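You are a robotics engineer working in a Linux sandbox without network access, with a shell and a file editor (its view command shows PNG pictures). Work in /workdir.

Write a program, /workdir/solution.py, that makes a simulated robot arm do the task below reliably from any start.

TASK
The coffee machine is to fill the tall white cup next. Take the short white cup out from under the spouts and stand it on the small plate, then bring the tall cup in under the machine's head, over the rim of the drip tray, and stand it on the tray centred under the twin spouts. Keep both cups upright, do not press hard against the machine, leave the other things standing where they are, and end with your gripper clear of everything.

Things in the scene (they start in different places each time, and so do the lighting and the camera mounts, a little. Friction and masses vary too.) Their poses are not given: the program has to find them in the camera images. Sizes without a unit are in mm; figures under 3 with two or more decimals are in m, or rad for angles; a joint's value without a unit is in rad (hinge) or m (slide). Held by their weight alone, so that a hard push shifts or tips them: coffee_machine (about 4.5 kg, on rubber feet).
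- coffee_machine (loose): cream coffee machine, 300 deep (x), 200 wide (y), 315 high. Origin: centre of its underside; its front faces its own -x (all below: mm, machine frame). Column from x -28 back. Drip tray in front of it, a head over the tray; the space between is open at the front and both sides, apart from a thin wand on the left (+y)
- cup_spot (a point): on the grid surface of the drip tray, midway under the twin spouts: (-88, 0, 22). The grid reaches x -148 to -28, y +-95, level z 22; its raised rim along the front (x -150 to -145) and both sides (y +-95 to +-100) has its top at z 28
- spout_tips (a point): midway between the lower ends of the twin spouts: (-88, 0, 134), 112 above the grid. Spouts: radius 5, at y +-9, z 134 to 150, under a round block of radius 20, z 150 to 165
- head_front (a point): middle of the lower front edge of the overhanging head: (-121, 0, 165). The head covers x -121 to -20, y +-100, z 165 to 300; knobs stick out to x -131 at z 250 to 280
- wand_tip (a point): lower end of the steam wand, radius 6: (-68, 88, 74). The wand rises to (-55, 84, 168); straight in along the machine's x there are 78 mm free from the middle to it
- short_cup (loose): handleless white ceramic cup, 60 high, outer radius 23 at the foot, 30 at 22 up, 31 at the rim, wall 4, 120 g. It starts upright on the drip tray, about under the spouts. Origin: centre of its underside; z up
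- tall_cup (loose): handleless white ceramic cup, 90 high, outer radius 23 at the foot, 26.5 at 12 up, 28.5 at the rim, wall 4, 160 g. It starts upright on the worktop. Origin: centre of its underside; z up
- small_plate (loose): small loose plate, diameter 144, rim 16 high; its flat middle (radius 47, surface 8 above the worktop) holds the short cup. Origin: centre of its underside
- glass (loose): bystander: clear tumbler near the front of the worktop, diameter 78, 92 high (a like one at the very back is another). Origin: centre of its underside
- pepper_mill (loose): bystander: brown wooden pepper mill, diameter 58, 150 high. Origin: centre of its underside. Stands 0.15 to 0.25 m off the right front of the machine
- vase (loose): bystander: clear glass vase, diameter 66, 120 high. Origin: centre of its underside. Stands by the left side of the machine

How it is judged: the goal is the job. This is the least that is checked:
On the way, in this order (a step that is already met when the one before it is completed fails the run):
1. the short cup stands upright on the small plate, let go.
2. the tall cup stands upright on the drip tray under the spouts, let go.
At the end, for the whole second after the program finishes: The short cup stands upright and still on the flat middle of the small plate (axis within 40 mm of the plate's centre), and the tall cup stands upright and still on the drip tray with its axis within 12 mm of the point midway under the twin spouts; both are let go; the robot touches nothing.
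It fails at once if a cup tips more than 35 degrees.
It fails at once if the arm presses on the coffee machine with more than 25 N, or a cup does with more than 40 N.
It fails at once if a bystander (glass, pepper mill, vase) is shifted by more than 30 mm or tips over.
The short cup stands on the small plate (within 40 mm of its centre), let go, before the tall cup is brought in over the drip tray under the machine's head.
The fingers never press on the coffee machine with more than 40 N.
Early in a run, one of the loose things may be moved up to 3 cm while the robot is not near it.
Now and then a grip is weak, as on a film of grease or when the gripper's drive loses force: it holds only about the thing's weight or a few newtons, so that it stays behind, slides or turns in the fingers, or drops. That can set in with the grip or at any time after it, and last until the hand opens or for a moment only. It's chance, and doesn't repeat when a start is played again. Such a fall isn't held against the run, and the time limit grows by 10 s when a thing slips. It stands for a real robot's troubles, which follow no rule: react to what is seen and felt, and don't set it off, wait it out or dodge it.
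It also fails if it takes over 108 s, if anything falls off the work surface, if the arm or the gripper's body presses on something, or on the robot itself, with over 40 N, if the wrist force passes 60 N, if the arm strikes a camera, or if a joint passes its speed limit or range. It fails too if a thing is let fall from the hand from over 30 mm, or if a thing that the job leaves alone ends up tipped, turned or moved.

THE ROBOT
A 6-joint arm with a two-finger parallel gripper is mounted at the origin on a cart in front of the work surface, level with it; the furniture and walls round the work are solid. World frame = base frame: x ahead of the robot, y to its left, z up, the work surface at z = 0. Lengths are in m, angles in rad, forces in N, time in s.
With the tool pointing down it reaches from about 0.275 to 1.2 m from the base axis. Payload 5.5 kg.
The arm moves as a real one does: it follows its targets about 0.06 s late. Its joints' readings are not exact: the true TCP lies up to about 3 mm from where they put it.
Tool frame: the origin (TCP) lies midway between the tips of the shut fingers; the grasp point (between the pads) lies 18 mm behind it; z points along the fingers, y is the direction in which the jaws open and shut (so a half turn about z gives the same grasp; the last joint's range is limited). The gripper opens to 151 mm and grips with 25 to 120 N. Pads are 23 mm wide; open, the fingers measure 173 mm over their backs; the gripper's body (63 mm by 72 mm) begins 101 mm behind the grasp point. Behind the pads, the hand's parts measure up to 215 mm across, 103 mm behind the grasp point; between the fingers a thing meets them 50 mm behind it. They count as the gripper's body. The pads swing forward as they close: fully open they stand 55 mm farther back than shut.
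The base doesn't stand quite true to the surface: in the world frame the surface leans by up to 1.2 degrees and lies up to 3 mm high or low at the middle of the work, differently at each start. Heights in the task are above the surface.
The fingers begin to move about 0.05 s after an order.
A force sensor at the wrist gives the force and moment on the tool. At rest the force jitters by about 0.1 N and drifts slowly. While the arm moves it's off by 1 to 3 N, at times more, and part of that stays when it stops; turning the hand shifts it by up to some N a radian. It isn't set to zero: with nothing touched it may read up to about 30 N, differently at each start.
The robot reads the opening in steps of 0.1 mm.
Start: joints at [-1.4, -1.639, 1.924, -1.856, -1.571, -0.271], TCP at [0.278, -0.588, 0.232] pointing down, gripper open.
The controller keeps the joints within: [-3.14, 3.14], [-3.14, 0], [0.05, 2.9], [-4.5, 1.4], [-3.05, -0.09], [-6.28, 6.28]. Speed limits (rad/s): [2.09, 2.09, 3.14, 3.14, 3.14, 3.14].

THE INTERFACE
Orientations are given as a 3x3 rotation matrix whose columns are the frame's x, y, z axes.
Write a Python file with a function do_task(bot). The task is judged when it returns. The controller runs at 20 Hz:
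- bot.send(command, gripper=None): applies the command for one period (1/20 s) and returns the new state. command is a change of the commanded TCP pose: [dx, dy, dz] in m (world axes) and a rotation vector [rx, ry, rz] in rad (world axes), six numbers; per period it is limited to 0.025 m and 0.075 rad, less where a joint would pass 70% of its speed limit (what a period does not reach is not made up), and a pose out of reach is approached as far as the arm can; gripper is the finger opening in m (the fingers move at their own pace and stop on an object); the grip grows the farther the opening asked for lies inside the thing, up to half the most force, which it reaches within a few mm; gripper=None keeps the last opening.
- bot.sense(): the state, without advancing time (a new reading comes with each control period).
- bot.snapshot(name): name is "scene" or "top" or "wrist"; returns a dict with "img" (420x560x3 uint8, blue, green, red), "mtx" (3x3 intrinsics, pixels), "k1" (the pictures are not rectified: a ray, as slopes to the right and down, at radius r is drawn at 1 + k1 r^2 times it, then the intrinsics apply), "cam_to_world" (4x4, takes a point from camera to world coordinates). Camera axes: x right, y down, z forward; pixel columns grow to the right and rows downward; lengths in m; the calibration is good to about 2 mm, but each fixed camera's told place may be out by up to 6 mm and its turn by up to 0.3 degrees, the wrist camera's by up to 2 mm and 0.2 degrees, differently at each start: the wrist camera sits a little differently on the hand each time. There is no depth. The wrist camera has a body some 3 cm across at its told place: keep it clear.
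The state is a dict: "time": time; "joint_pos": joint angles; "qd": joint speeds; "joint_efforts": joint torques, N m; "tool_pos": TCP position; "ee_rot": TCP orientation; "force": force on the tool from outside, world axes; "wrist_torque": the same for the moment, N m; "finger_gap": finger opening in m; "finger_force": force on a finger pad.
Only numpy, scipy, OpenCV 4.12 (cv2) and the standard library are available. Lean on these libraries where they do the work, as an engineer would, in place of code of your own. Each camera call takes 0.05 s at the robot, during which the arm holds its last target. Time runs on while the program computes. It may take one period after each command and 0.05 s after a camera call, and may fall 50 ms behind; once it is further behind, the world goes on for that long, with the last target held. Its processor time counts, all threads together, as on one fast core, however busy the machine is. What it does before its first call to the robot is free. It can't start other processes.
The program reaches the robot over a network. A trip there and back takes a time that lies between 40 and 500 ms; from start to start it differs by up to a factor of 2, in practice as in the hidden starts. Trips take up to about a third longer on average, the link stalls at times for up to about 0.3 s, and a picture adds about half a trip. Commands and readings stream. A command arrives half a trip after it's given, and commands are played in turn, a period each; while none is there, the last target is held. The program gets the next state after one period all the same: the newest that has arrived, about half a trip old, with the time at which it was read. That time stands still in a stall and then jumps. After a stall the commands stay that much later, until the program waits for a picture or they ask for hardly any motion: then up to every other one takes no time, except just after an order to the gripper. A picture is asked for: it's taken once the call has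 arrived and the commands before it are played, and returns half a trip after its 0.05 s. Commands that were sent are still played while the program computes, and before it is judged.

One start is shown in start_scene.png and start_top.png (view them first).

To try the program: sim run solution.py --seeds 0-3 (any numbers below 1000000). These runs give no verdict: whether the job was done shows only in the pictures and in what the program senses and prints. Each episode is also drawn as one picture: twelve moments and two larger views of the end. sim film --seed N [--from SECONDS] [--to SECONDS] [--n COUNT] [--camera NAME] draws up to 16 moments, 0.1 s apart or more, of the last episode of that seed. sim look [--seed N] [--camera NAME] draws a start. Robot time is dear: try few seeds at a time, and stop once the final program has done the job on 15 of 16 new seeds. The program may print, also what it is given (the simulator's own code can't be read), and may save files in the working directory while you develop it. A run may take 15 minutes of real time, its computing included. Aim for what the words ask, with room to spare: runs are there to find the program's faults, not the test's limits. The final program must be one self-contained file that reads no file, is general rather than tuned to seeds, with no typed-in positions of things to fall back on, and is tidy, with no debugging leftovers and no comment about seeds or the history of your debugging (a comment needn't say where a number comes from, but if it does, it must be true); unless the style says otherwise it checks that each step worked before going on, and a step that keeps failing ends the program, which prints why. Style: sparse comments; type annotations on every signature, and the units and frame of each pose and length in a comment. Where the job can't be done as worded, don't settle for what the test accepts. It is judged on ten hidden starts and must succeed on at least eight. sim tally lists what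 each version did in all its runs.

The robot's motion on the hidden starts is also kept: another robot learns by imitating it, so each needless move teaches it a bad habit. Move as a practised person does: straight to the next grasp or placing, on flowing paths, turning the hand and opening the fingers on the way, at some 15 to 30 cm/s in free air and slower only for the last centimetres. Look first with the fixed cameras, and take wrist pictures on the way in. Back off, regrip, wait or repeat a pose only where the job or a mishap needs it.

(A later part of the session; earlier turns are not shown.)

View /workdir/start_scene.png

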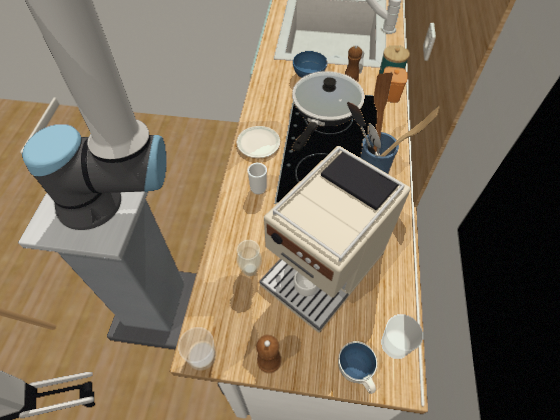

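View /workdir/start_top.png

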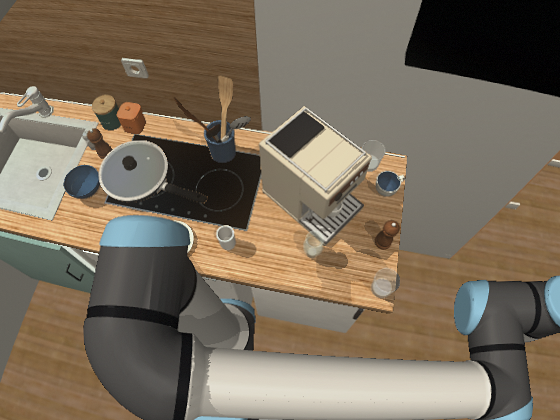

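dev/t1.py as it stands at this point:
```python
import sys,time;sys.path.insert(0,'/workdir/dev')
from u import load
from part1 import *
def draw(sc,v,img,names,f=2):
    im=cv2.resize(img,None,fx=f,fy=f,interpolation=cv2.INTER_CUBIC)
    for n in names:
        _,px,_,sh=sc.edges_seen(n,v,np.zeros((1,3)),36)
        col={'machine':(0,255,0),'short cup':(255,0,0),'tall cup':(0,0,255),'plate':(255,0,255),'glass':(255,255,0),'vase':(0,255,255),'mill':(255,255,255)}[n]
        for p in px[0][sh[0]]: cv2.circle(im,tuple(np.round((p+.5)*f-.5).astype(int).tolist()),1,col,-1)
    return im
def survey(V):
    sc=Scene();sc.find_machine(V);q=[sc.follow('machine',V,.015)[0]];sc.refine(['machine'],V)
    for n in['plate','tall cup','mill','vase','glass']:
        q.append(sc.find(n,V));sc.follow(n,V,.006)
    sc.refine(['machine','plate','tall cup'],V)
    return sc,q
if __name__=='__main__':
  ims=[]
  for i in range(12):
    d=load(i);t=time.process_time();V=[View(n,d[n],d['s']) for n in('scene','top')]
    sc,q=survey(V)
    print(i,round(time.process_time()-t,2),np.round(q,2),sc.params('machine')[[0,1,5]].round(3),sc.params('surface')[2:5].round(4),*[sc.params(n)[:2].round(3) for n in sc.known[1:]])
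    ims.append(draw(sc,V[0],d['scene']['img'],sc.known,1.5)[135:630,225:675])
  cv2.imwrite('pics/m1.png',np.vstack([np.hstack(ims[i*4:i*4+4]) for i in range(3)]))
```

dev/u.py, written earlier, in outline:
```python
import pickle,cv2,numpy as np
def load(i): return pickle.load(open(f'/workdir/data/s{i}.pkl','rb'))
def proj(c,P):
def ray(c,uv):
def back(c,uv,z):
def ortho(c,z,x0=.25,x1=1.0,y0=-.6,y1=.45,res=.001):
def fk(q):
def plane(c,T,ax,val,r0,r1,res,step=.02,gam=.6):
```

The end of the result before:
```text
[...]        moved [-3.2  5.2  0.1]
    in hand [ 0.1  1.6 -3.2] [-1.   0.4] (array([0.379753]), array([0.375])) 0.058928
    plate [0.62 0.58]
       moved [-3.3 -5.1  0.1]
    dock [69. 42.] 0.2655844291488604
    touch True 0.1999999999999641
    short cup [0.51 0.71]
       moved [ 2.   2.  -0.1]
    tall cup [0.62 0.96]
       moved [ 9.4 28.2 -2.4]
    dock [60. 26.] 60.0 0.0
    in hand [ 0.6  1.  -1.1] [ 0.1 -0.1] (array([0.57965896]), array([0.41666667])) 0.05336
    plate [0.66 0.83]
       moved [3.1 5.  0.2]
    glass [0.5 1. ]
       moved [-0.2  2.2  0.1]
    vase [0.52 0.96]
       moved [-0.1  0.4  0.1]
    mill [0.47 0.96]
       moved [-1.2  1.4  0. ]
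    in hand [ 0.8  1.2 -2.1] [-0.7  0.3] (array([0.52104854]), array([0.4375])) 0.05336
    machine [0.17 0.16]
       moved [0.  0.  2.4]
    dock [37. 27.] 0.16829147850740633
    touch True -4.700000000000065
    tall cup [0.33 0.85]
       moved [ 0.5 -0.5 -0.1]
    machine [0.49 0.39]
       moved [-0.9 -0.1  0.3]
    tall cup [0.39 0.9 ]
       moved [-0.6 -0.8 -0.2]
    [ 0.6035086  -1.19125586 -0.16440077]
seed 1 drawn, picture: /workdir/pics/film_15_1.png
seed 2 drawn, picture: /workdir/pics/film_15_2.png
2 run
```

```bash
cd /workdir; cat > dev/v.py <<'E'
import sys,pickle,cv2,numpy as np
np.set_printoptions(precision=2,suppress=True,linewidth=170)
def wr(tags,out,cam='wrist'):
    ims=[]
    for t in tags:
        L=pickle.load(open(f'/workdir/data/r{t}.pkl','rb'))
        a=[e[2]['img'] for e in L if e[0]=='snap' and e[1]==cam]
        a+=[a[0]*0]*(-len(a)%3);ims+=a
    cv2.imwrite(out,np.vstack([np.hstack(ims[i:i+3]) for i in range(0,len(ims),3)]))
def tr(t,t0,t1,k=1):
    L=pickle.load(open(f'/workdir/data/r{t}.pkl','rb'));P=L[0][1]['tool_pos'].copy();i=0
    for e in L:
        if e[0]=='send':
            P+=e[1][:3];s=e[3];i+=1
            if t0<s['time']<t1 and i%k==0: print(f"{s['time']:.2f} cmd{P*1000} at{s['tool_pos']*1000} F{s['force']} g={e[2]*1000:.0f} {s['finger_gap']*1000:.2f} {s['finger_force']:.1f}")
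        elif e[0]=='snap' and i and t0<s['time']<t1: print('snap',e[1])
if __name__=='__main__':
    if sys.argv[1]=='w': wr(sys.argv[2:],'/workdir/pics/m1.png')
    else: tr(sys.argv[2],*map(float,sys.argv[3:5]),*map(int,sys.argv[5:]))
E
python3 dev/v.py w 26294643; python3 dev/v.py t 26294643 6.5 15
```

View /workdir/pics/m1.png

View /workdir/pics/film_15_2.png

```text
7.11 cmd[ 669.4  -161.27   48.5 ] at[ 669.61 -161.43   48.69] F[-2.13 -4.11  3.32] g=50 58.58 62.9
7.17 cmd[ 669.4  -161.28   48.86] at[ 669.61 -161.43   48.68] F[-2.18 -4.53  3.15] g=50 58.58 62.9
7.22 cmd[ 669.39 -161.28   49.59] at[ 669.61 -161.43   48.68] F[-2.13 -3.97  3.28] g=50 58.58 62.9
7.27 cmd[ 669.33 -161.34   50.8 ] at[ 669.59 -161.44   48.72] F[-1.31 -4.78  1.18] g=50 58.58 62.9
7.31 cmd[ 669.09 -161.54   52.58] at[ 669.5  -161.42   48.82] F[-1.53 -4.69 -2.06] g=50 58.58 63.2
7.37 cmd[ 668.54 -162.02   54.78] at[ 669.32 -161.29   49.2 ] F[-2.07 -4.61 -3.55] g=50 58.46 63.3
7.42 cmd[ 667.54 -162.88   57.26] at[ 669.24 -161.22   50.11] F[-1.84 -4.73 -4.  ] g=50 58.46 63.3
7.46 cmd[ 665.98 -164.24   59.88] at[ 669.1  -161.29   51.3 ] F[-1.56 -4.73 -3.29] g=50 58.46 63.3
7.51 cmd[ 663.81 -166.13   62.49] at[ 668.74 -161.57   53.21] F[-2.05 -4.76 -3.28] g=50 58.46 63.3
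7.56 cmd[ 661.15 -168.44   65.01] at[ 668.29 -162.05   55.  ] F[-1.49 -4.55 -4.27] g=50 58.46 63.3
7.62 cmd[ 658.14 -171.05   67.46] at[ 667.02 -162.98   57.58] F[-1.84 -4.16 -4.26] g=50 58.46 63.3
7.66 cmd[ 654.9  -173.87   69.88] at[ 665.69 -164.15   59.76] F[-1.85 -4.72 -3.16] g=50 58.46 63.3
7.71 cmd[ 651.52 -176.81   72.39] at[ 663.54 -166.05   62.39] F[-1.08 -4.28 -3.29] g=50 58.46 63.3
7.74 cmd[ 648.06 -179.82   75.07] at[ 661.84 -167.56   64.1 ] F[-1.34 -4.77 -2.43] g=50 58.46 63.3
7.82 cmd[ 644.47 -182.94   78.  ] at[ 657.39 -171.48   67.82] F[-2.13 -4.45 -2.46] g=50 58.46 63.3
7.87 cmd[ 640.73 -186.19   81.24] at[ 654.13 -174.33   70.28] F[-1.94 -4.54 -3.59] g=50 58.46 63.3
7.92 cmd[ 636.81 -189.59   84.82] at[ 650.73 -177.29   72.83] F[-2.3  -5.   -3.28] g=50 58.46 63.3
7.97 cmd[ 632.77 -193.11   88.66] at[ 647.23 -180.35   75.56] F[-1.01 -4.45 -3.41] g=50 58.46 63.3
8.01 cmd[ 628.6  -196.74   92.74] at[ 644.21 -182.95   78.02] F[-2.02 -4.11 -3.31] g=50 58.46 63.3
8.06 cmd[ 624.21 -200.55   97.22] at[ 640.46 -186.21   81.27] F[-2.37 -3.4  -3.58] g=50 58.46 63.3
8.12 cmd[ 619.51 -204.64  102.25] at[ 635.88 -190.19   85.46] F[-1.64 -4.36 -3.35] g=50 58.46 63.3
8.16 cmd[ 614.38 -209.11  107.93] at[ 632.5  -193.14   88.69] F[-0.91 -4.5  -3.93] g=50 58.46 63.3
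8.22 cmd[ 608.6  -214.23  114.05] at[ 627.58 -197.4    93.53] F[-1.47 -3.86 -4.67] g=50 58.46 63.3
8.25 cmd[ 602.01 -220.2   120.28] at[ 624.65 -199.94   96.54] F[-2.19 -4.28 -4.11] g=50 58.46 63.3
8.31 cmd[ 594.67 -227.06  125.95] at[ 619.14 -204.67  102.36] F[-2.04 -3.66 -3.61] g=50 58.46 63.3
8.36 cmd[ 586.61 -234.83  130.39] at[ 613.95 -209.17  108.  ] F[-1.69 -4.18 -4.07] g=50 58.46 63.4
8.42 cmd[ 577.91 -243.5   133.1 ] at[ 607.08 -215.21  115.09] F[-1.17 -3.96 -2.77] g=50 58.46 63.4
8.46 cmd[ 568.79 -252.8   134.27] at[ 601.55 -220.26  120.19] F[-1.12 -3.57 -3.32] g=50 58.46 63.4
8.50 cmd[ 559.42 -262.52  134.2 ] at[ 595.49 -225.93  124.92] F[-0.85 -3.11 -2.47] g=50 58.46 63.4
8.56 cmd[ 549.9  -272.5   133.31] at[ 586.19 -235.    130.19] F[-1.6  -3.26 -2.35] g=50 58.46 63.4
8.61 cmd[ 540.3  -282.6   132.05] at[ 577.54 -243.72  132.93] F[-1.49 -2.93 -2.75] g=50 58.46 63.4
8.67 cmd[ 530.7 -292.7  130.8] at[ 566.9  -254.7   134.24] F[-2.29 -3.92 -2.97] g=50 58.46 63.4
8.71 cmd[ 521.1  -302.81  129.55] at[ 559.08 -262.88  134.15] F[-1.6  -4.72 -3.08] g=50 58.46 63.4
8.77 cmd[ 511.49 -312.92  128.29] at[ 547.95 -274.57  133.1 ] F[-1.07 -4.82 -3.18] g=50 58.46 63.4
8.82 cmd[ 501.88 -323.03  127.04] at[ 538.35 -284.69  131.82] F[-1.54 -5.59 -3.41] g=50 58.46 63.4
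8.87 cmd[ 492.27 -333.15  125.79] at[ 528.73 -294.81  130.52] F[-2.22 -5.41 -3.51] g=50 58.46 63.4
8.91 cmd[ 482.65 -343.28  124.53] at[ 520.72 -303.23  129.44] F[-2.78 -5.18 -4.59] g=50 58.46 63.4
8.97 cmd[ 473.03 -353.4   123.28] at[ 509.51 -315.04  127.97] F[-1.86 -5.42 -3.56] g=50 58.46 63.4
9.02 cmd[ 463.41 -363.53  122.03] at[ 499.9  -325.16  126.71] F[-1.97 -5.47 -4.26] g=50 58.46 63.4
9.06 cmd[ 453.78 -373.67  120.77] at[ 491.89 -333.58  125.66] F[-0.8  -5.35 -4.05] g=50 58.46 63.4
9.10 cmd[ 444.15 -383.8   119.52] at[ 483.87 -342.02  124.62] F[-2.06 -5.36 -3.59] g=50 58.46 63.4
9.15 cmd[ 434.52 -393.95  118.27] at[ 474.25 -352.14  123.36] F[-1.56 -4.72 -2.76] g=50 58.46 63.4
9.21 cmd[ 424.89 -404.09  117.01] at[ 463.03 -363.96  121.9 ] F[-1.52 -4.85 -2.5 ] g=50 58.46 63.4
9.27 cmd[ 415.57 -413.9   115.8 ] at[ 451.79 -375.78  120.44] F[-1.58 -4.46 -3.69] g=50 58.46 63.4
9.32 cmd[ 406.97 -422.97  114.68] at[ 442.17 -385.92  119.19] F[-1.52 -4.77 -3.82] g=50 58.46 63.4
9.37 cmd[ 399.45 -430.88  113.71] at[ 432.53 -396.07  117.94] F[-1.66 -5.71 -3.31] g=50 58.46 63.4
9.41 cmd[ 393.42 -437.24  112.92] at[ 424.56 -404.47  116.89] F[-2.1  -4.65 -4.13] g=50 58.46 63.4
9.45 cmd[ 389.25 -441.63  112.38] at[ 416.82 -412.66  115.88] F[-2.73 -5.12 -3.65] g=50 58.46 63.4
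9.51 cmd[ 386.69 -444.34  112.05] at[ 406.78 -423.31  114.55] F[-2.83 -6.07 -3.84] g=50 58.46 63.4
9.56 cmd[ 385.34 -445.75  111.87] at[ 399.35 -431.22  113.55] F[-2.23 -5.92 -3.22] g=50 58.46 63.4
9.62 cmd[ 384.83 -446.29  111.81] at[ 392.59 -438.42  112.69] F[-3.04 -6.46 -3.23] g=50 58.46 63.4
9.66 cmd[ 384.77 -446.35  111.8 ] at[ 389.22 -442.    112.21] F[-2.98 -7.16 -3.59] g=50 58.46 63.4
snap wrist
9.97 cmd[ 385.02 -445.93  111.53] at[ 384.75 -446.4   111.7 ] F[-1.92 -5.05 -3.49] g=50 58.46 63.4
10.01 cmd[ 385.76 -444.66  110.73] at[ 384.74 -446.37  111.71] F[-1.86 -5.02 -3.52] g=50 58.46 63.4
10.07 cmd[ 387.25 -442.11  109.12] at[ 384.77 -446.34  111.69] F[-1.98 -5.15 -3.49] g=50 58.46 63.4
10.11 cmd[ 389.73 -437.86  106.44] at[ 384.93 -446.14  111.57] F[-2.15 -5.   -2.9 ] g=50 58.46 63.4
10.17 cmd[ 393.37 -431.62  102.46] at[ 385.42 -445.33  111.01] F[-2.27 -5.65 -2.24] g=50 58.46 63.4
10.22 cmd[ 397.78 -424.05   97.53] at[ 386.53 -443.5   109.78] F[-1.87 -6.44 -2.52] g=50 58.46 63.4
10.27 cmd[ 402.57 -415.83   92.  ] at[ 388.54 -440.16  107.61] F[-1.85 -6.71 -1.97] g=50 58.46 63.4
10.32 cmd[ 407.36 -407.62   86.22] at[ 391.61 -435.03  104.26] F[-1.63 -7.   -2.36] g=50 58.46 63.4
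10.36 cmd[ 411.75 -400.1    80.54] at[ 394.93 -429.37  100.59] F[-1.42 -6.09 -2.5 ] g=50 58.46 63.4
10.41 cmd[ 415.5  -393.67   75.22] at[ 399.49 -421.48   95.45] F[-1.64 -5.75 -3.21] g=50 58.46 63.4
10.46 cmd[ 418.67 -388.23   70.23] at[ 404.28 -413.11   89.84] F[-1.03 -5.24 -3.52] g=50 58.46 63.4
10.52 cmd[ 421.31 -383.71   65.56] at[ 408.54 -405.27   84.56] F[-2.29 -7.2  -2.59] g=50 58.46 63.5
10.56 cmd[ 423.44 -380.04   61.19] at[ 411.82 -400.01   80.31] F[-1.43 -5.8  -3.94] g=50 58.46 63.5
10.61 cmd[ 425.12 -377.17   57.12] at[ 415.54 -393.57   75.05] F[-0.39 -4.33 -4.14] g=50 58.46 63.5
10.67 cmd[ 426.29 -375.16   53.37] at[ 419.18 -387.14   69.24] F[-1.65 -4.29 -3.57] g=50 58.46 63.5
10.72 cmd[ 427.02 -373.91   49.99] at[ 421.72 -382.74   64.62] F[-1.68 -4.76 -3.41] g=50 58.46 63.5
10.76 cmd[ 427.41 -373.24   47.04] at[ 423.46 -379.75   61.  ] F[-1.73 -4.03 -4.21] g=50 58.46 63.5
10.81 cmd[ 427.57 -372.97   44.57] at[ 425.1  -376.92   56.95] F[-1.68 -3.96 -3.9 ] g=50 58.46 63.5
10.87 cmd[ 427.59 -372.93   42.64] at[ 426.43 -374.75   52.64] F[-1.98 -4.39 -3.65] g=50 58.46 63.5
10.92 cmd[ 427.59 -372.93   41.3 ] at[ 427.09 -373.57   49.34] F[-1.2  -4.29 -3.67] g=50 58.46 63.5
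10.97 cmd[ 427.59 -372.93   40.46] at[ 427.42 -372.96   46.48] F[-1.5  -4.52 -3.3 ] g=50 58.46 63.5
11.02 cmd[ 427.59 -372.93   40.02] at[ 427.55 -372.75   44.11] F[-1.62 -4.81 -3.67] g=50 58.46 63.5
11.07 cmd[ 427.59 -372.93   39.84] at[ 427.56 -372.75   42.3 ] F[-1.88 -4.83 -3.59] g=50 58.46 63.5
11.11 cmd[ 427.59 -372.93   39.81] at[ 427.56 -372.78   41.21] F[-1.63 -4.82 -3.74] g=50 58.46 63.5
11.17 cmd[ 427.59 -372.93   39.46] at[ 427.55 -372.81   40.27] F[-1.34 -5.29 -3.72] g=50 58.46 63.5
11.22 cmd[ 427.59 -372.93   39.11] at[ 427.56 -372.84   39.87] F[-1.52 -4.89 -3.24] g=50 58.46 63.5
11.27 cmd[ 427.59 -372.93   38.76] at[ 427.55 -372.86   39.73] F[-1.64 -4.93 -2.95] g=50 58.46 63.5
11.31 cmd[ 427.59 -372.93   38.41] at[ 427.57 -372.87   39.68] F[-1.68 -4.61 -0.91] g=50 58.46 63.5
11.37 cmd[ 427.59 -372.93   38.06] at[ 427.63 -372.84   39.54] F[-1.88 -4.63  6.82] g=50 58.46 63.7
11.41 cmd[ 427.59 -372.93   38.06] at[ 427.67 -372.83   39.45] F[-2.76 -5.03 12.14] g=80 58.46 63.9
11.46 cmd[ 427.59 -372.93   38.06] at[ 427.7  -372.84   39.36] F[-4.11 -5.08 19.26] g=80 58.46 64.2
11.52 cmd[ 427.59 -372.93   38.06] at[ 427.73 -372.86   39.25] F[-5.34 -5.51 27.14] g=80 58.46 64.4
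11.57 cmd[ 427.59 -372.93   38.06] at[ 427.74 -372.86   39.22] F[-2.99 -1.34 20.17] g=80 59.16 43.5
11.62 cmd[ 427.59 -372.93   38.06] at[ 427.66 -372.97   38.51] F[-2.08 -5.52 -2.58] g=80 66.24 0.0
11.64 cmd[ 427.59 -372.93   38.06] at[ 427.61 -372.99   38.28] F[-1.59 -5.44 -2.05] g=80 70.18 0.0
snap wrist
snap scene
12.33 cmd[ 427.49 -373.09   38.18] at[ 427.59 -372.93   38.06] F[-1.59 -5.35 -1.86] g=76 80.04 0.0
12.38 cmd[ 427.19 -373.55   38.54] at[ 427.59 -372.93   38.06] F[-1.56 -5.3  -2.02] g=76 80.04 0.0
12.43 cmd[ 426.6  -374.48   39.26] at[ 427.59 -372.93   38.07] F[-1.59 -5.38 -1.97] g=76 80.04 0.0
12.48 cmd[ 425.6  -376.04   40.46] at[ 427.5  -373.02   38.15] F[-1.59 -5.01 -2.01] g=76 77.37 0.0
12.53 cmd[ 424.11 -378.36   42.26] at[ 427.27 -373.29   38.37] F[-1.51 -4.98 -2.12] g=76 76.10 0.0
12.57 cmd[ 422.22 -381.31   44.54] at[ 427.02 -373.68   38.7 ] F[-1.25 -4.75 -1.88] g=76 75.98 0.0
12.62 cmd[ 420.03 -384.73   47.18] at[ 426.21 -374.91   39.71] F[-1.36 -4.56 -2.01] g=76 75.98 0.0
12.68 cmd[ 417.65 -388.45   50.07] at[ 424.8  -377.06   41.41] F[-1.37 -4.57 -1.84] g=76 75.98 0.0
12.72 cmd[ 415.16 -392.34   53.07] at[ 423.41 -379.22   43.08] F[-1.71 -5.1  -1.84] g=76 75.98 0.0
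12.78 cmd[ 412.59 -396.37   56.17] at[ 421.43 -382.35   45.49] F[-1.79 -4.8  -1.52] g=76 75.98 0.0
12.82 cmd[ 409.79 -400.83   59.56] at[ 419.46 -385.57   47.89] F[-1.21 -4.3  -2.04] g=76 75.98 0.0
12.88 cmd[ 406.62 -405.95   63.4 ] at[ 417.14 -389.1    50.66] F[-1.11 -4.64 -2.28] g=76 75.98 0.0
12.93 cmd[ 402.95 -412.01   67.85] at[ 414.22 -393.73   54.2 ] F[-0.96 -4.59 -1.54] g=76 75.98 0.0
12.98 cmd[ 398.62 -419.24   73.11] at[ 411.56 -397.94   57.43] F[-1.02 -5.54 -1.82] g=76 75.98 0.0
13.03 cmd[ 393.79 -427.28   79.15] at[ 408.62 -402.61   60.99] F[-1.62 -4.52 -1.53] g=76 75.98 0.0
13.08 cmd[ 388.93 -434.98   85.82] at[ 405.26 -408.01   65.05] F[-1.59 -3.69 -2.39] g=76 75.98 0.0
13.13 cmd[ 384.47 -441.2    92.93] at[ 401.35 -414.43   69.79] F[-0.99 -3.68 -1.37] g=76 75.98 0.0
13.18 cmd[ 380.88 -444.78  100.28] at[ 396.86 -421.91   75.32] F[-1.23 -3.85 -1.89] g=76 75.98 0.0
13.22 cmd[ 378.62 -444.54  107.65] at[ 392.85 -428.56   80.48] F[-0.58 -5.22 -2.08] g=76 75.98 0.0
13.28 cmd[ 377.82 -440.15  114.85] at[ 387.31 -437.2    88.37] F[-1.18 -4.98 -2.02] g=76 75.98 0.0
13.33 cmd[ 378.18 -432.42  121.77] at[ 383.13 -442.66   95.54] F[-1.5  -6.11 -1.92] g=76 75.98 0.0
13.38 cmd[ 379.38 -422.2   128.34] at[ 379.99 -445.06  102.88] F[-2.44 -6.35 -2.06] g=76 75.98 0.0
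13.41 cmd[ 381.11 -410.36  134.5 ] at[ 378.92 -444.82  106.55] F[-3.3  -9.32 -2.46] g=76 75.98 0.0
13.47 cmd[ 383.07 -397.78  140.21] at[ 377.81 -439.1   116.1 ] F[-3.06 -7.78 -1.55] g=76 75.98 0.0
13.53 cmd[ 385.06 -385.    145.5 ] at[ 378.53 -429.29  124.11] F[-2.39 -6.23 -1.78] g=76 75.98 0.0
13.58 cmd[ 387.07 -372.07  150.38] at[ 379.93 -418.39  130.57] F[-2.95 -6.22 -1.63] g=76 75.98 0.0
13.63 cmd[ 389.1  -359.    154.83] at[ 381.77 -406.14  136.61] F[-1.44 -5.94 -1.89] g=76 75.98 0.0
13.68 cmd[ 391.16 -345.79  158.91] at[ 383.77 -393.34  142.21] F[-0.91 -5.8  -2.08] g=76 75.98 0.0
13.72 cmd[ 393.23 -332.48  162.59] at[ 385.46 -382.55  146.54] F[-1.5  -5.4  -2.22] g=76 75.98 0.0
13.78 cmd[ 395.31 -319.06  165.86] at[ 387.83 -367.34  152.1 ] F[-1.81 -5.69 -1.31] g=76 75.98 0.0
13.83 cmd[ 397.42 -305.55  168.76] at[ 389.88 -354.22  156.42] F[-0.62 -5.42 -2.55] g=76 75.98 0.0
13.88 cmd[ 399.53 -291.97  171.27] at[ 391.4  -344.42  159.38] F[-1.9  -6.98 -2.31] g=76 75.98 0.0
13.93 cmd[ 401.65 -278.33  173.38] at[ 393.68 -329.85  163.3 ] F[-1.76 -5.32 -1.46] g=76 75.98 0.0
13.98 cmd[ 403.78 -264.63  175.12] at[ 395.77 -316.43  166.49] F[-1.59 -4.79 -0.95] g=76 75.98 0.0
14.03 cmd[ 405.92 -250.89  176.49] at[ 397.87 -302.87  169.32] F[-1.46 -5.35 -1.73] g=76 75.98 0.0
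14.08 cmd[ 408.06 -237.12  177.45] at[ 399.99 -289.25  171.76] F[-0.73 -5.23 -1.44] g=76 75.98 0.0
14.13 cmd[ 410.21 -223.32  178.05] at[ 402.12 -275.58  173.8 ] F[-1.49 -5.17 -1.63] g=76 75.98 0.0
14.17 cmd[ 412.35 -209.51  178.29] at[ 403.54 -266.44  174.94] F[-0.84 -5.19  0.2 ] g=76 75.98 0.0
14.21 cmd[ 414.5  -195.71  178.13] at[ 405.31 -255.    176.15] F[-1.78 -5.44 -0.55] g=76 75.98 0.0
14.28 cmd[ 416.65 -181.91  177.61] at[ 408.54 -234.34  177.63] F[-1.96 -5.17 -1.01] g=76 75.98 0.0
14.33 cmd[ 418.79 -168.12  176.75] at[ 410.68 -220.54  178.15] F[-1.97 -5.44 -1.18] g=76 75.98 0.0
14.38 cmd[ 420.93 -154.37  175.51] at[ 412.47 -209.03  178.3 ] F[-2.03 -5.14 -0.8 ] g=76 75.98 0.0
14.43 cmd[ 423.06 -140.64  173.93] at[ 414.98 -192.92  178.06] F[-1.66 -4.55 -1.95] g=76 75.98 0.0
14.48 cmd[ 425.19 -126.96  172.02] at[ 417.13 -179.12  177.47] F[-2.24 -4.21 -2.4 ] g=76 75.98 0.0
14.53 cmd[ 427.31 -113.33  169.76] at[ 418.91 -167.64  176.71] F[-2.11 -4.4  -1.7 ] g=76 75.98 0.0
14.58 cmd[429.42 -99.76 167.16] at[ 421.41 -151.6   175.23] F[-2.13 -4.25 -1.92] g=76 75.98 0.0
14.63 cmd[431.52 -86.25 164.25] at[ 423.55 -137.87  173.57] F[-1.3  -4.85 -1.67] g=76 75.98 0.0
14.68 cmd[433.61 -72.82 160.99] at[ 425.67 -124.2   171.58] F[-1.4  -5.21 -1.64] g=76 75.98 0.0
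14.73 cmd[435.69 -59.46 157.41] at[ 427.79 -110.59  169.25] F[-2.23 -4.9  -1.55] g=76 75.98 0.0
14.78 cmd[437.75 -46.2  153.51] at[429.55 -99.28 167.05] F[-0.62 -5.02 -2.17] g=76 75.98 0.0
14.83 cmd[439.8  -33.04 149.26] at[432.   -83.53 163.6 ] F[-1.43 -4.98 -1.59] g=76 75.98 0.0
14.88 cmd[441.83 -19.99 144.68] at[433.75 -72.35 160.85] F[-1.18 -5.54 -0.86] g=76 75.98 0.0
14.93 cmd[443.84  -7.07 139.74] at[436.17 -56.78 156.62] F[-1.76 -5.28 -1.83] g=76 75.98 0.0
14.97 cmd[445.77   5.33 134.61] at[437.89 -45.74 153.33] F[-1.37 -5.28 -1.31] g=76 75.98 0.0
```

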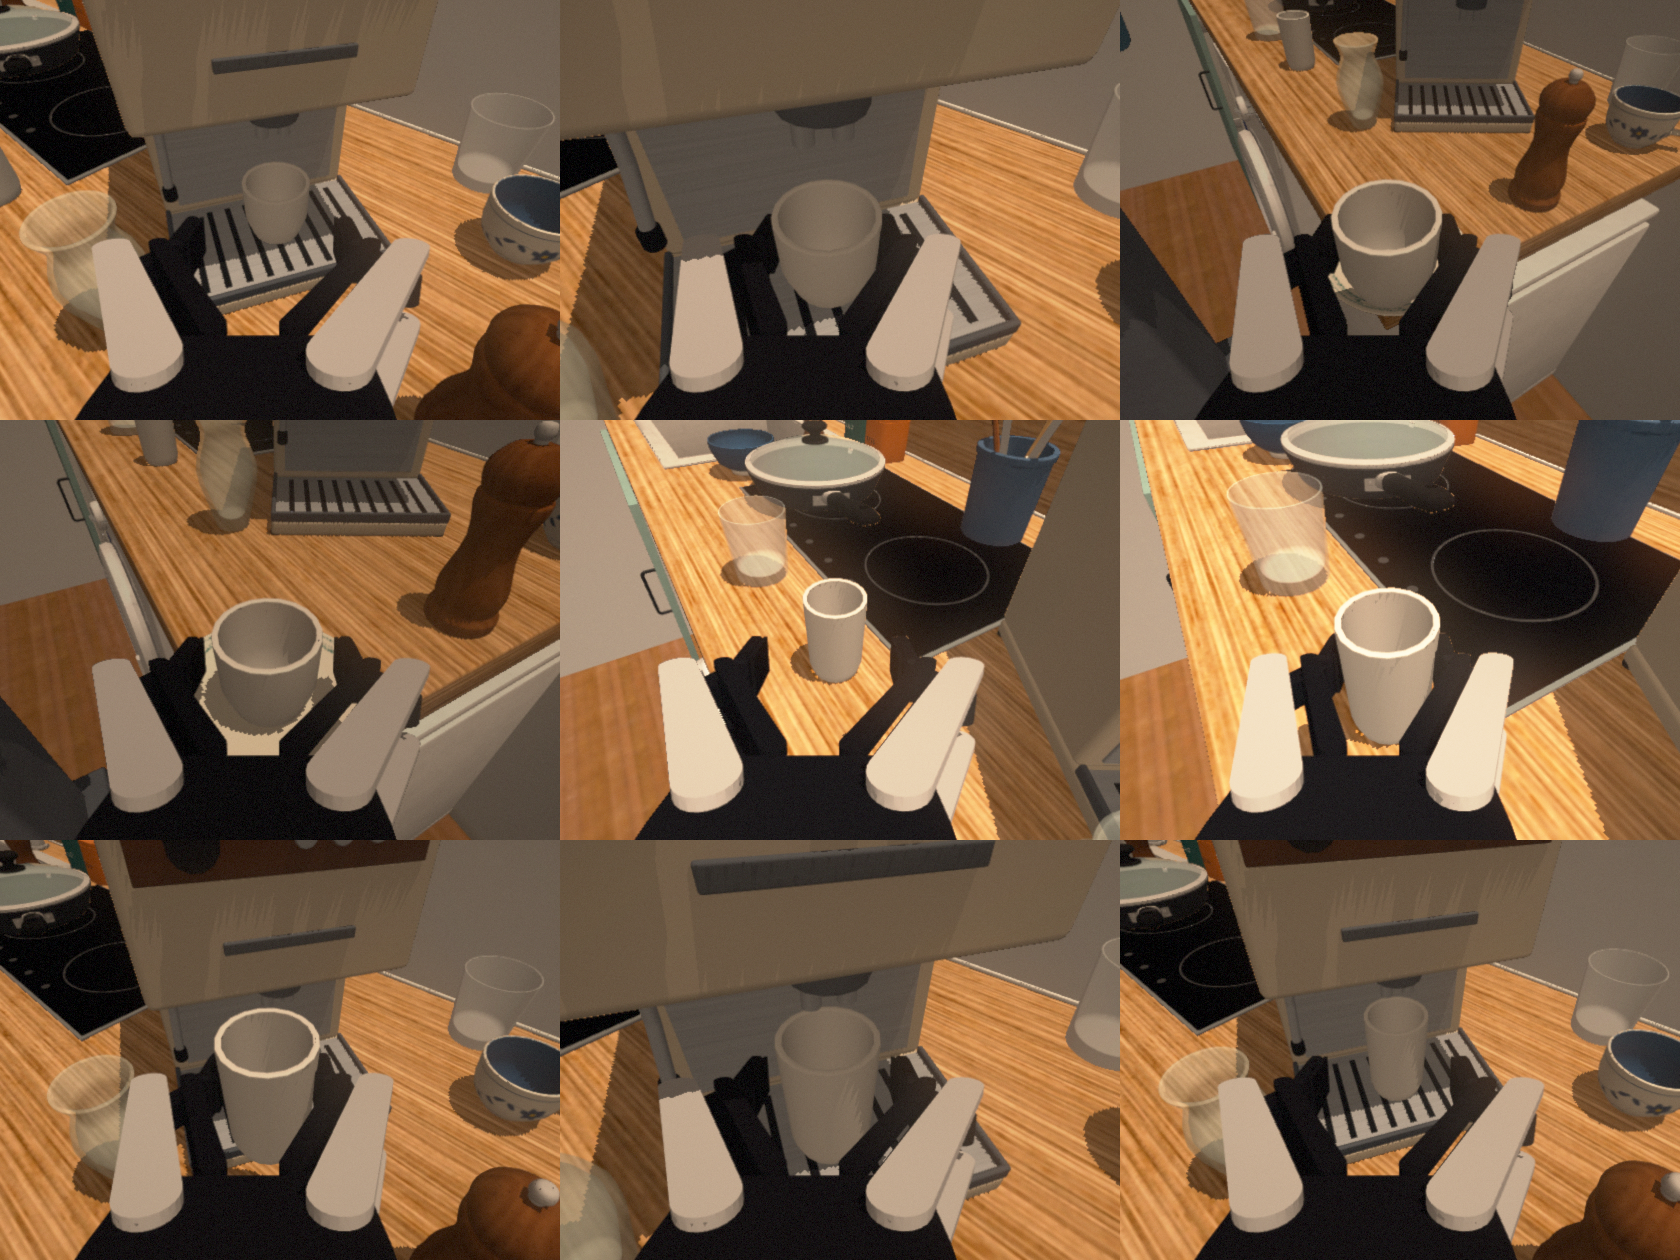

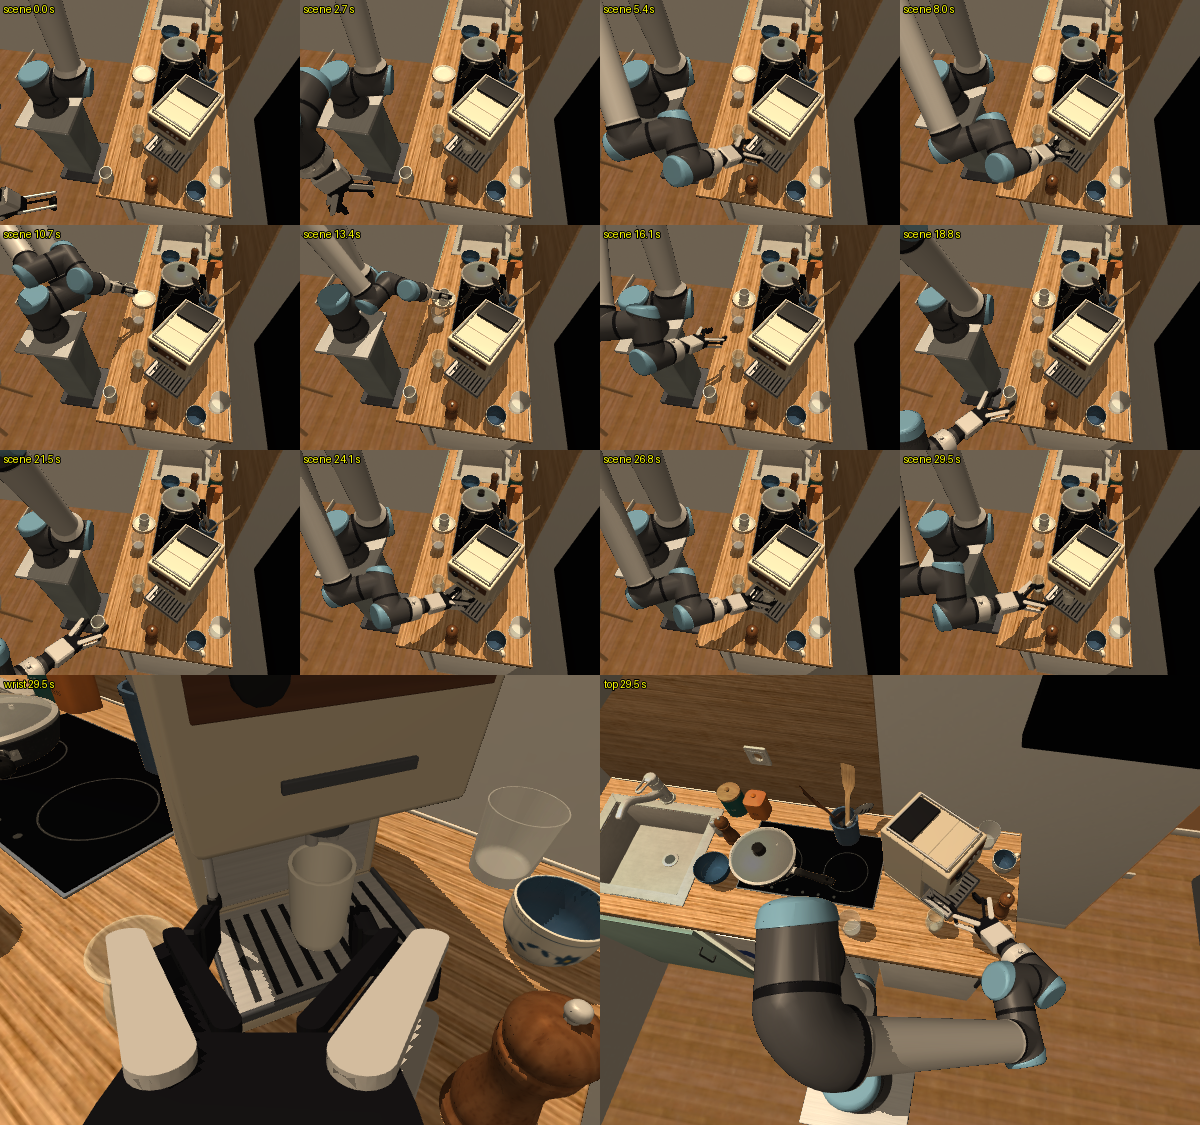

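```bash
cd /workdir; cat > dev/t5.py <<'E'
from t1 import *
import pickle
from u import plane
from scipy.optimize import least_squares
def shots(t):
    L=pickle.load(open(f'/workdir/data/r{t}.pkl','rb'));out=[]
    for i,e in enumerate(L):
        if e[0]=='snap':
            s=next(x[1] for x in L[i:] if x[0]=='sense');out.append((e[1],e[2],s))
    return out
if __name__=='__main__':
  ims=[];im2=[]
  for t in('26294643','26294617'):
    S=shots(t);sc,q=survey([View(*s) for s in S[:2]])
    W=[s for s in S if s[0]=='wrist'];v=View(*W[0])
    sc.params('short cup')[:3]=carry_over(pose_of(sc.params('machine')),CUP_SPOT);sc.known.append('short cup')
    for n in('machine','short cup'): sc.follow(n,[v]);sc.refine([n],[v])
    for k in(0,1,6):
        c=dict(W[k][1]);c['cam_to_world']=sc.camera(View(*W[k]))
        ims.append(plane(c,sc.pose('machine'),(1,2,0),-.124,(-.06,.06),(.18,.25),.0002,.01))
    scv=View(*[s for s in S if s[0]=='scene'][1])
    for n,k in(('vase',2),('mill',2),('vase',3),('mill',3),('glass',4)) if t=='26294643' else ():
        sc.follow(n,[scv]);c=W[k][1];p=sc.pose(n)[:3,3];e=c['cam_to_world'][:3,3]-p
        im2.append(plane(c,pose_of(np.r_[p,0,0,np.arctan2(e[1],e[0])]),(1,2,0),0,(-.054,.054),(-.03,.17),.0003,.01))
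  a=np.vstack([np.hstack(ims[:3]),np.hstack(ims[3:])]);b=np.hstack(im2)
  w=min(a.shape[1],b.shape[1]);cv2.imwrite('pics/m1.png',np.vstack([a[:,:w],b[:,:w]]))
E
python3 dev/t5.py
```

View /workdir/pics/m1.png

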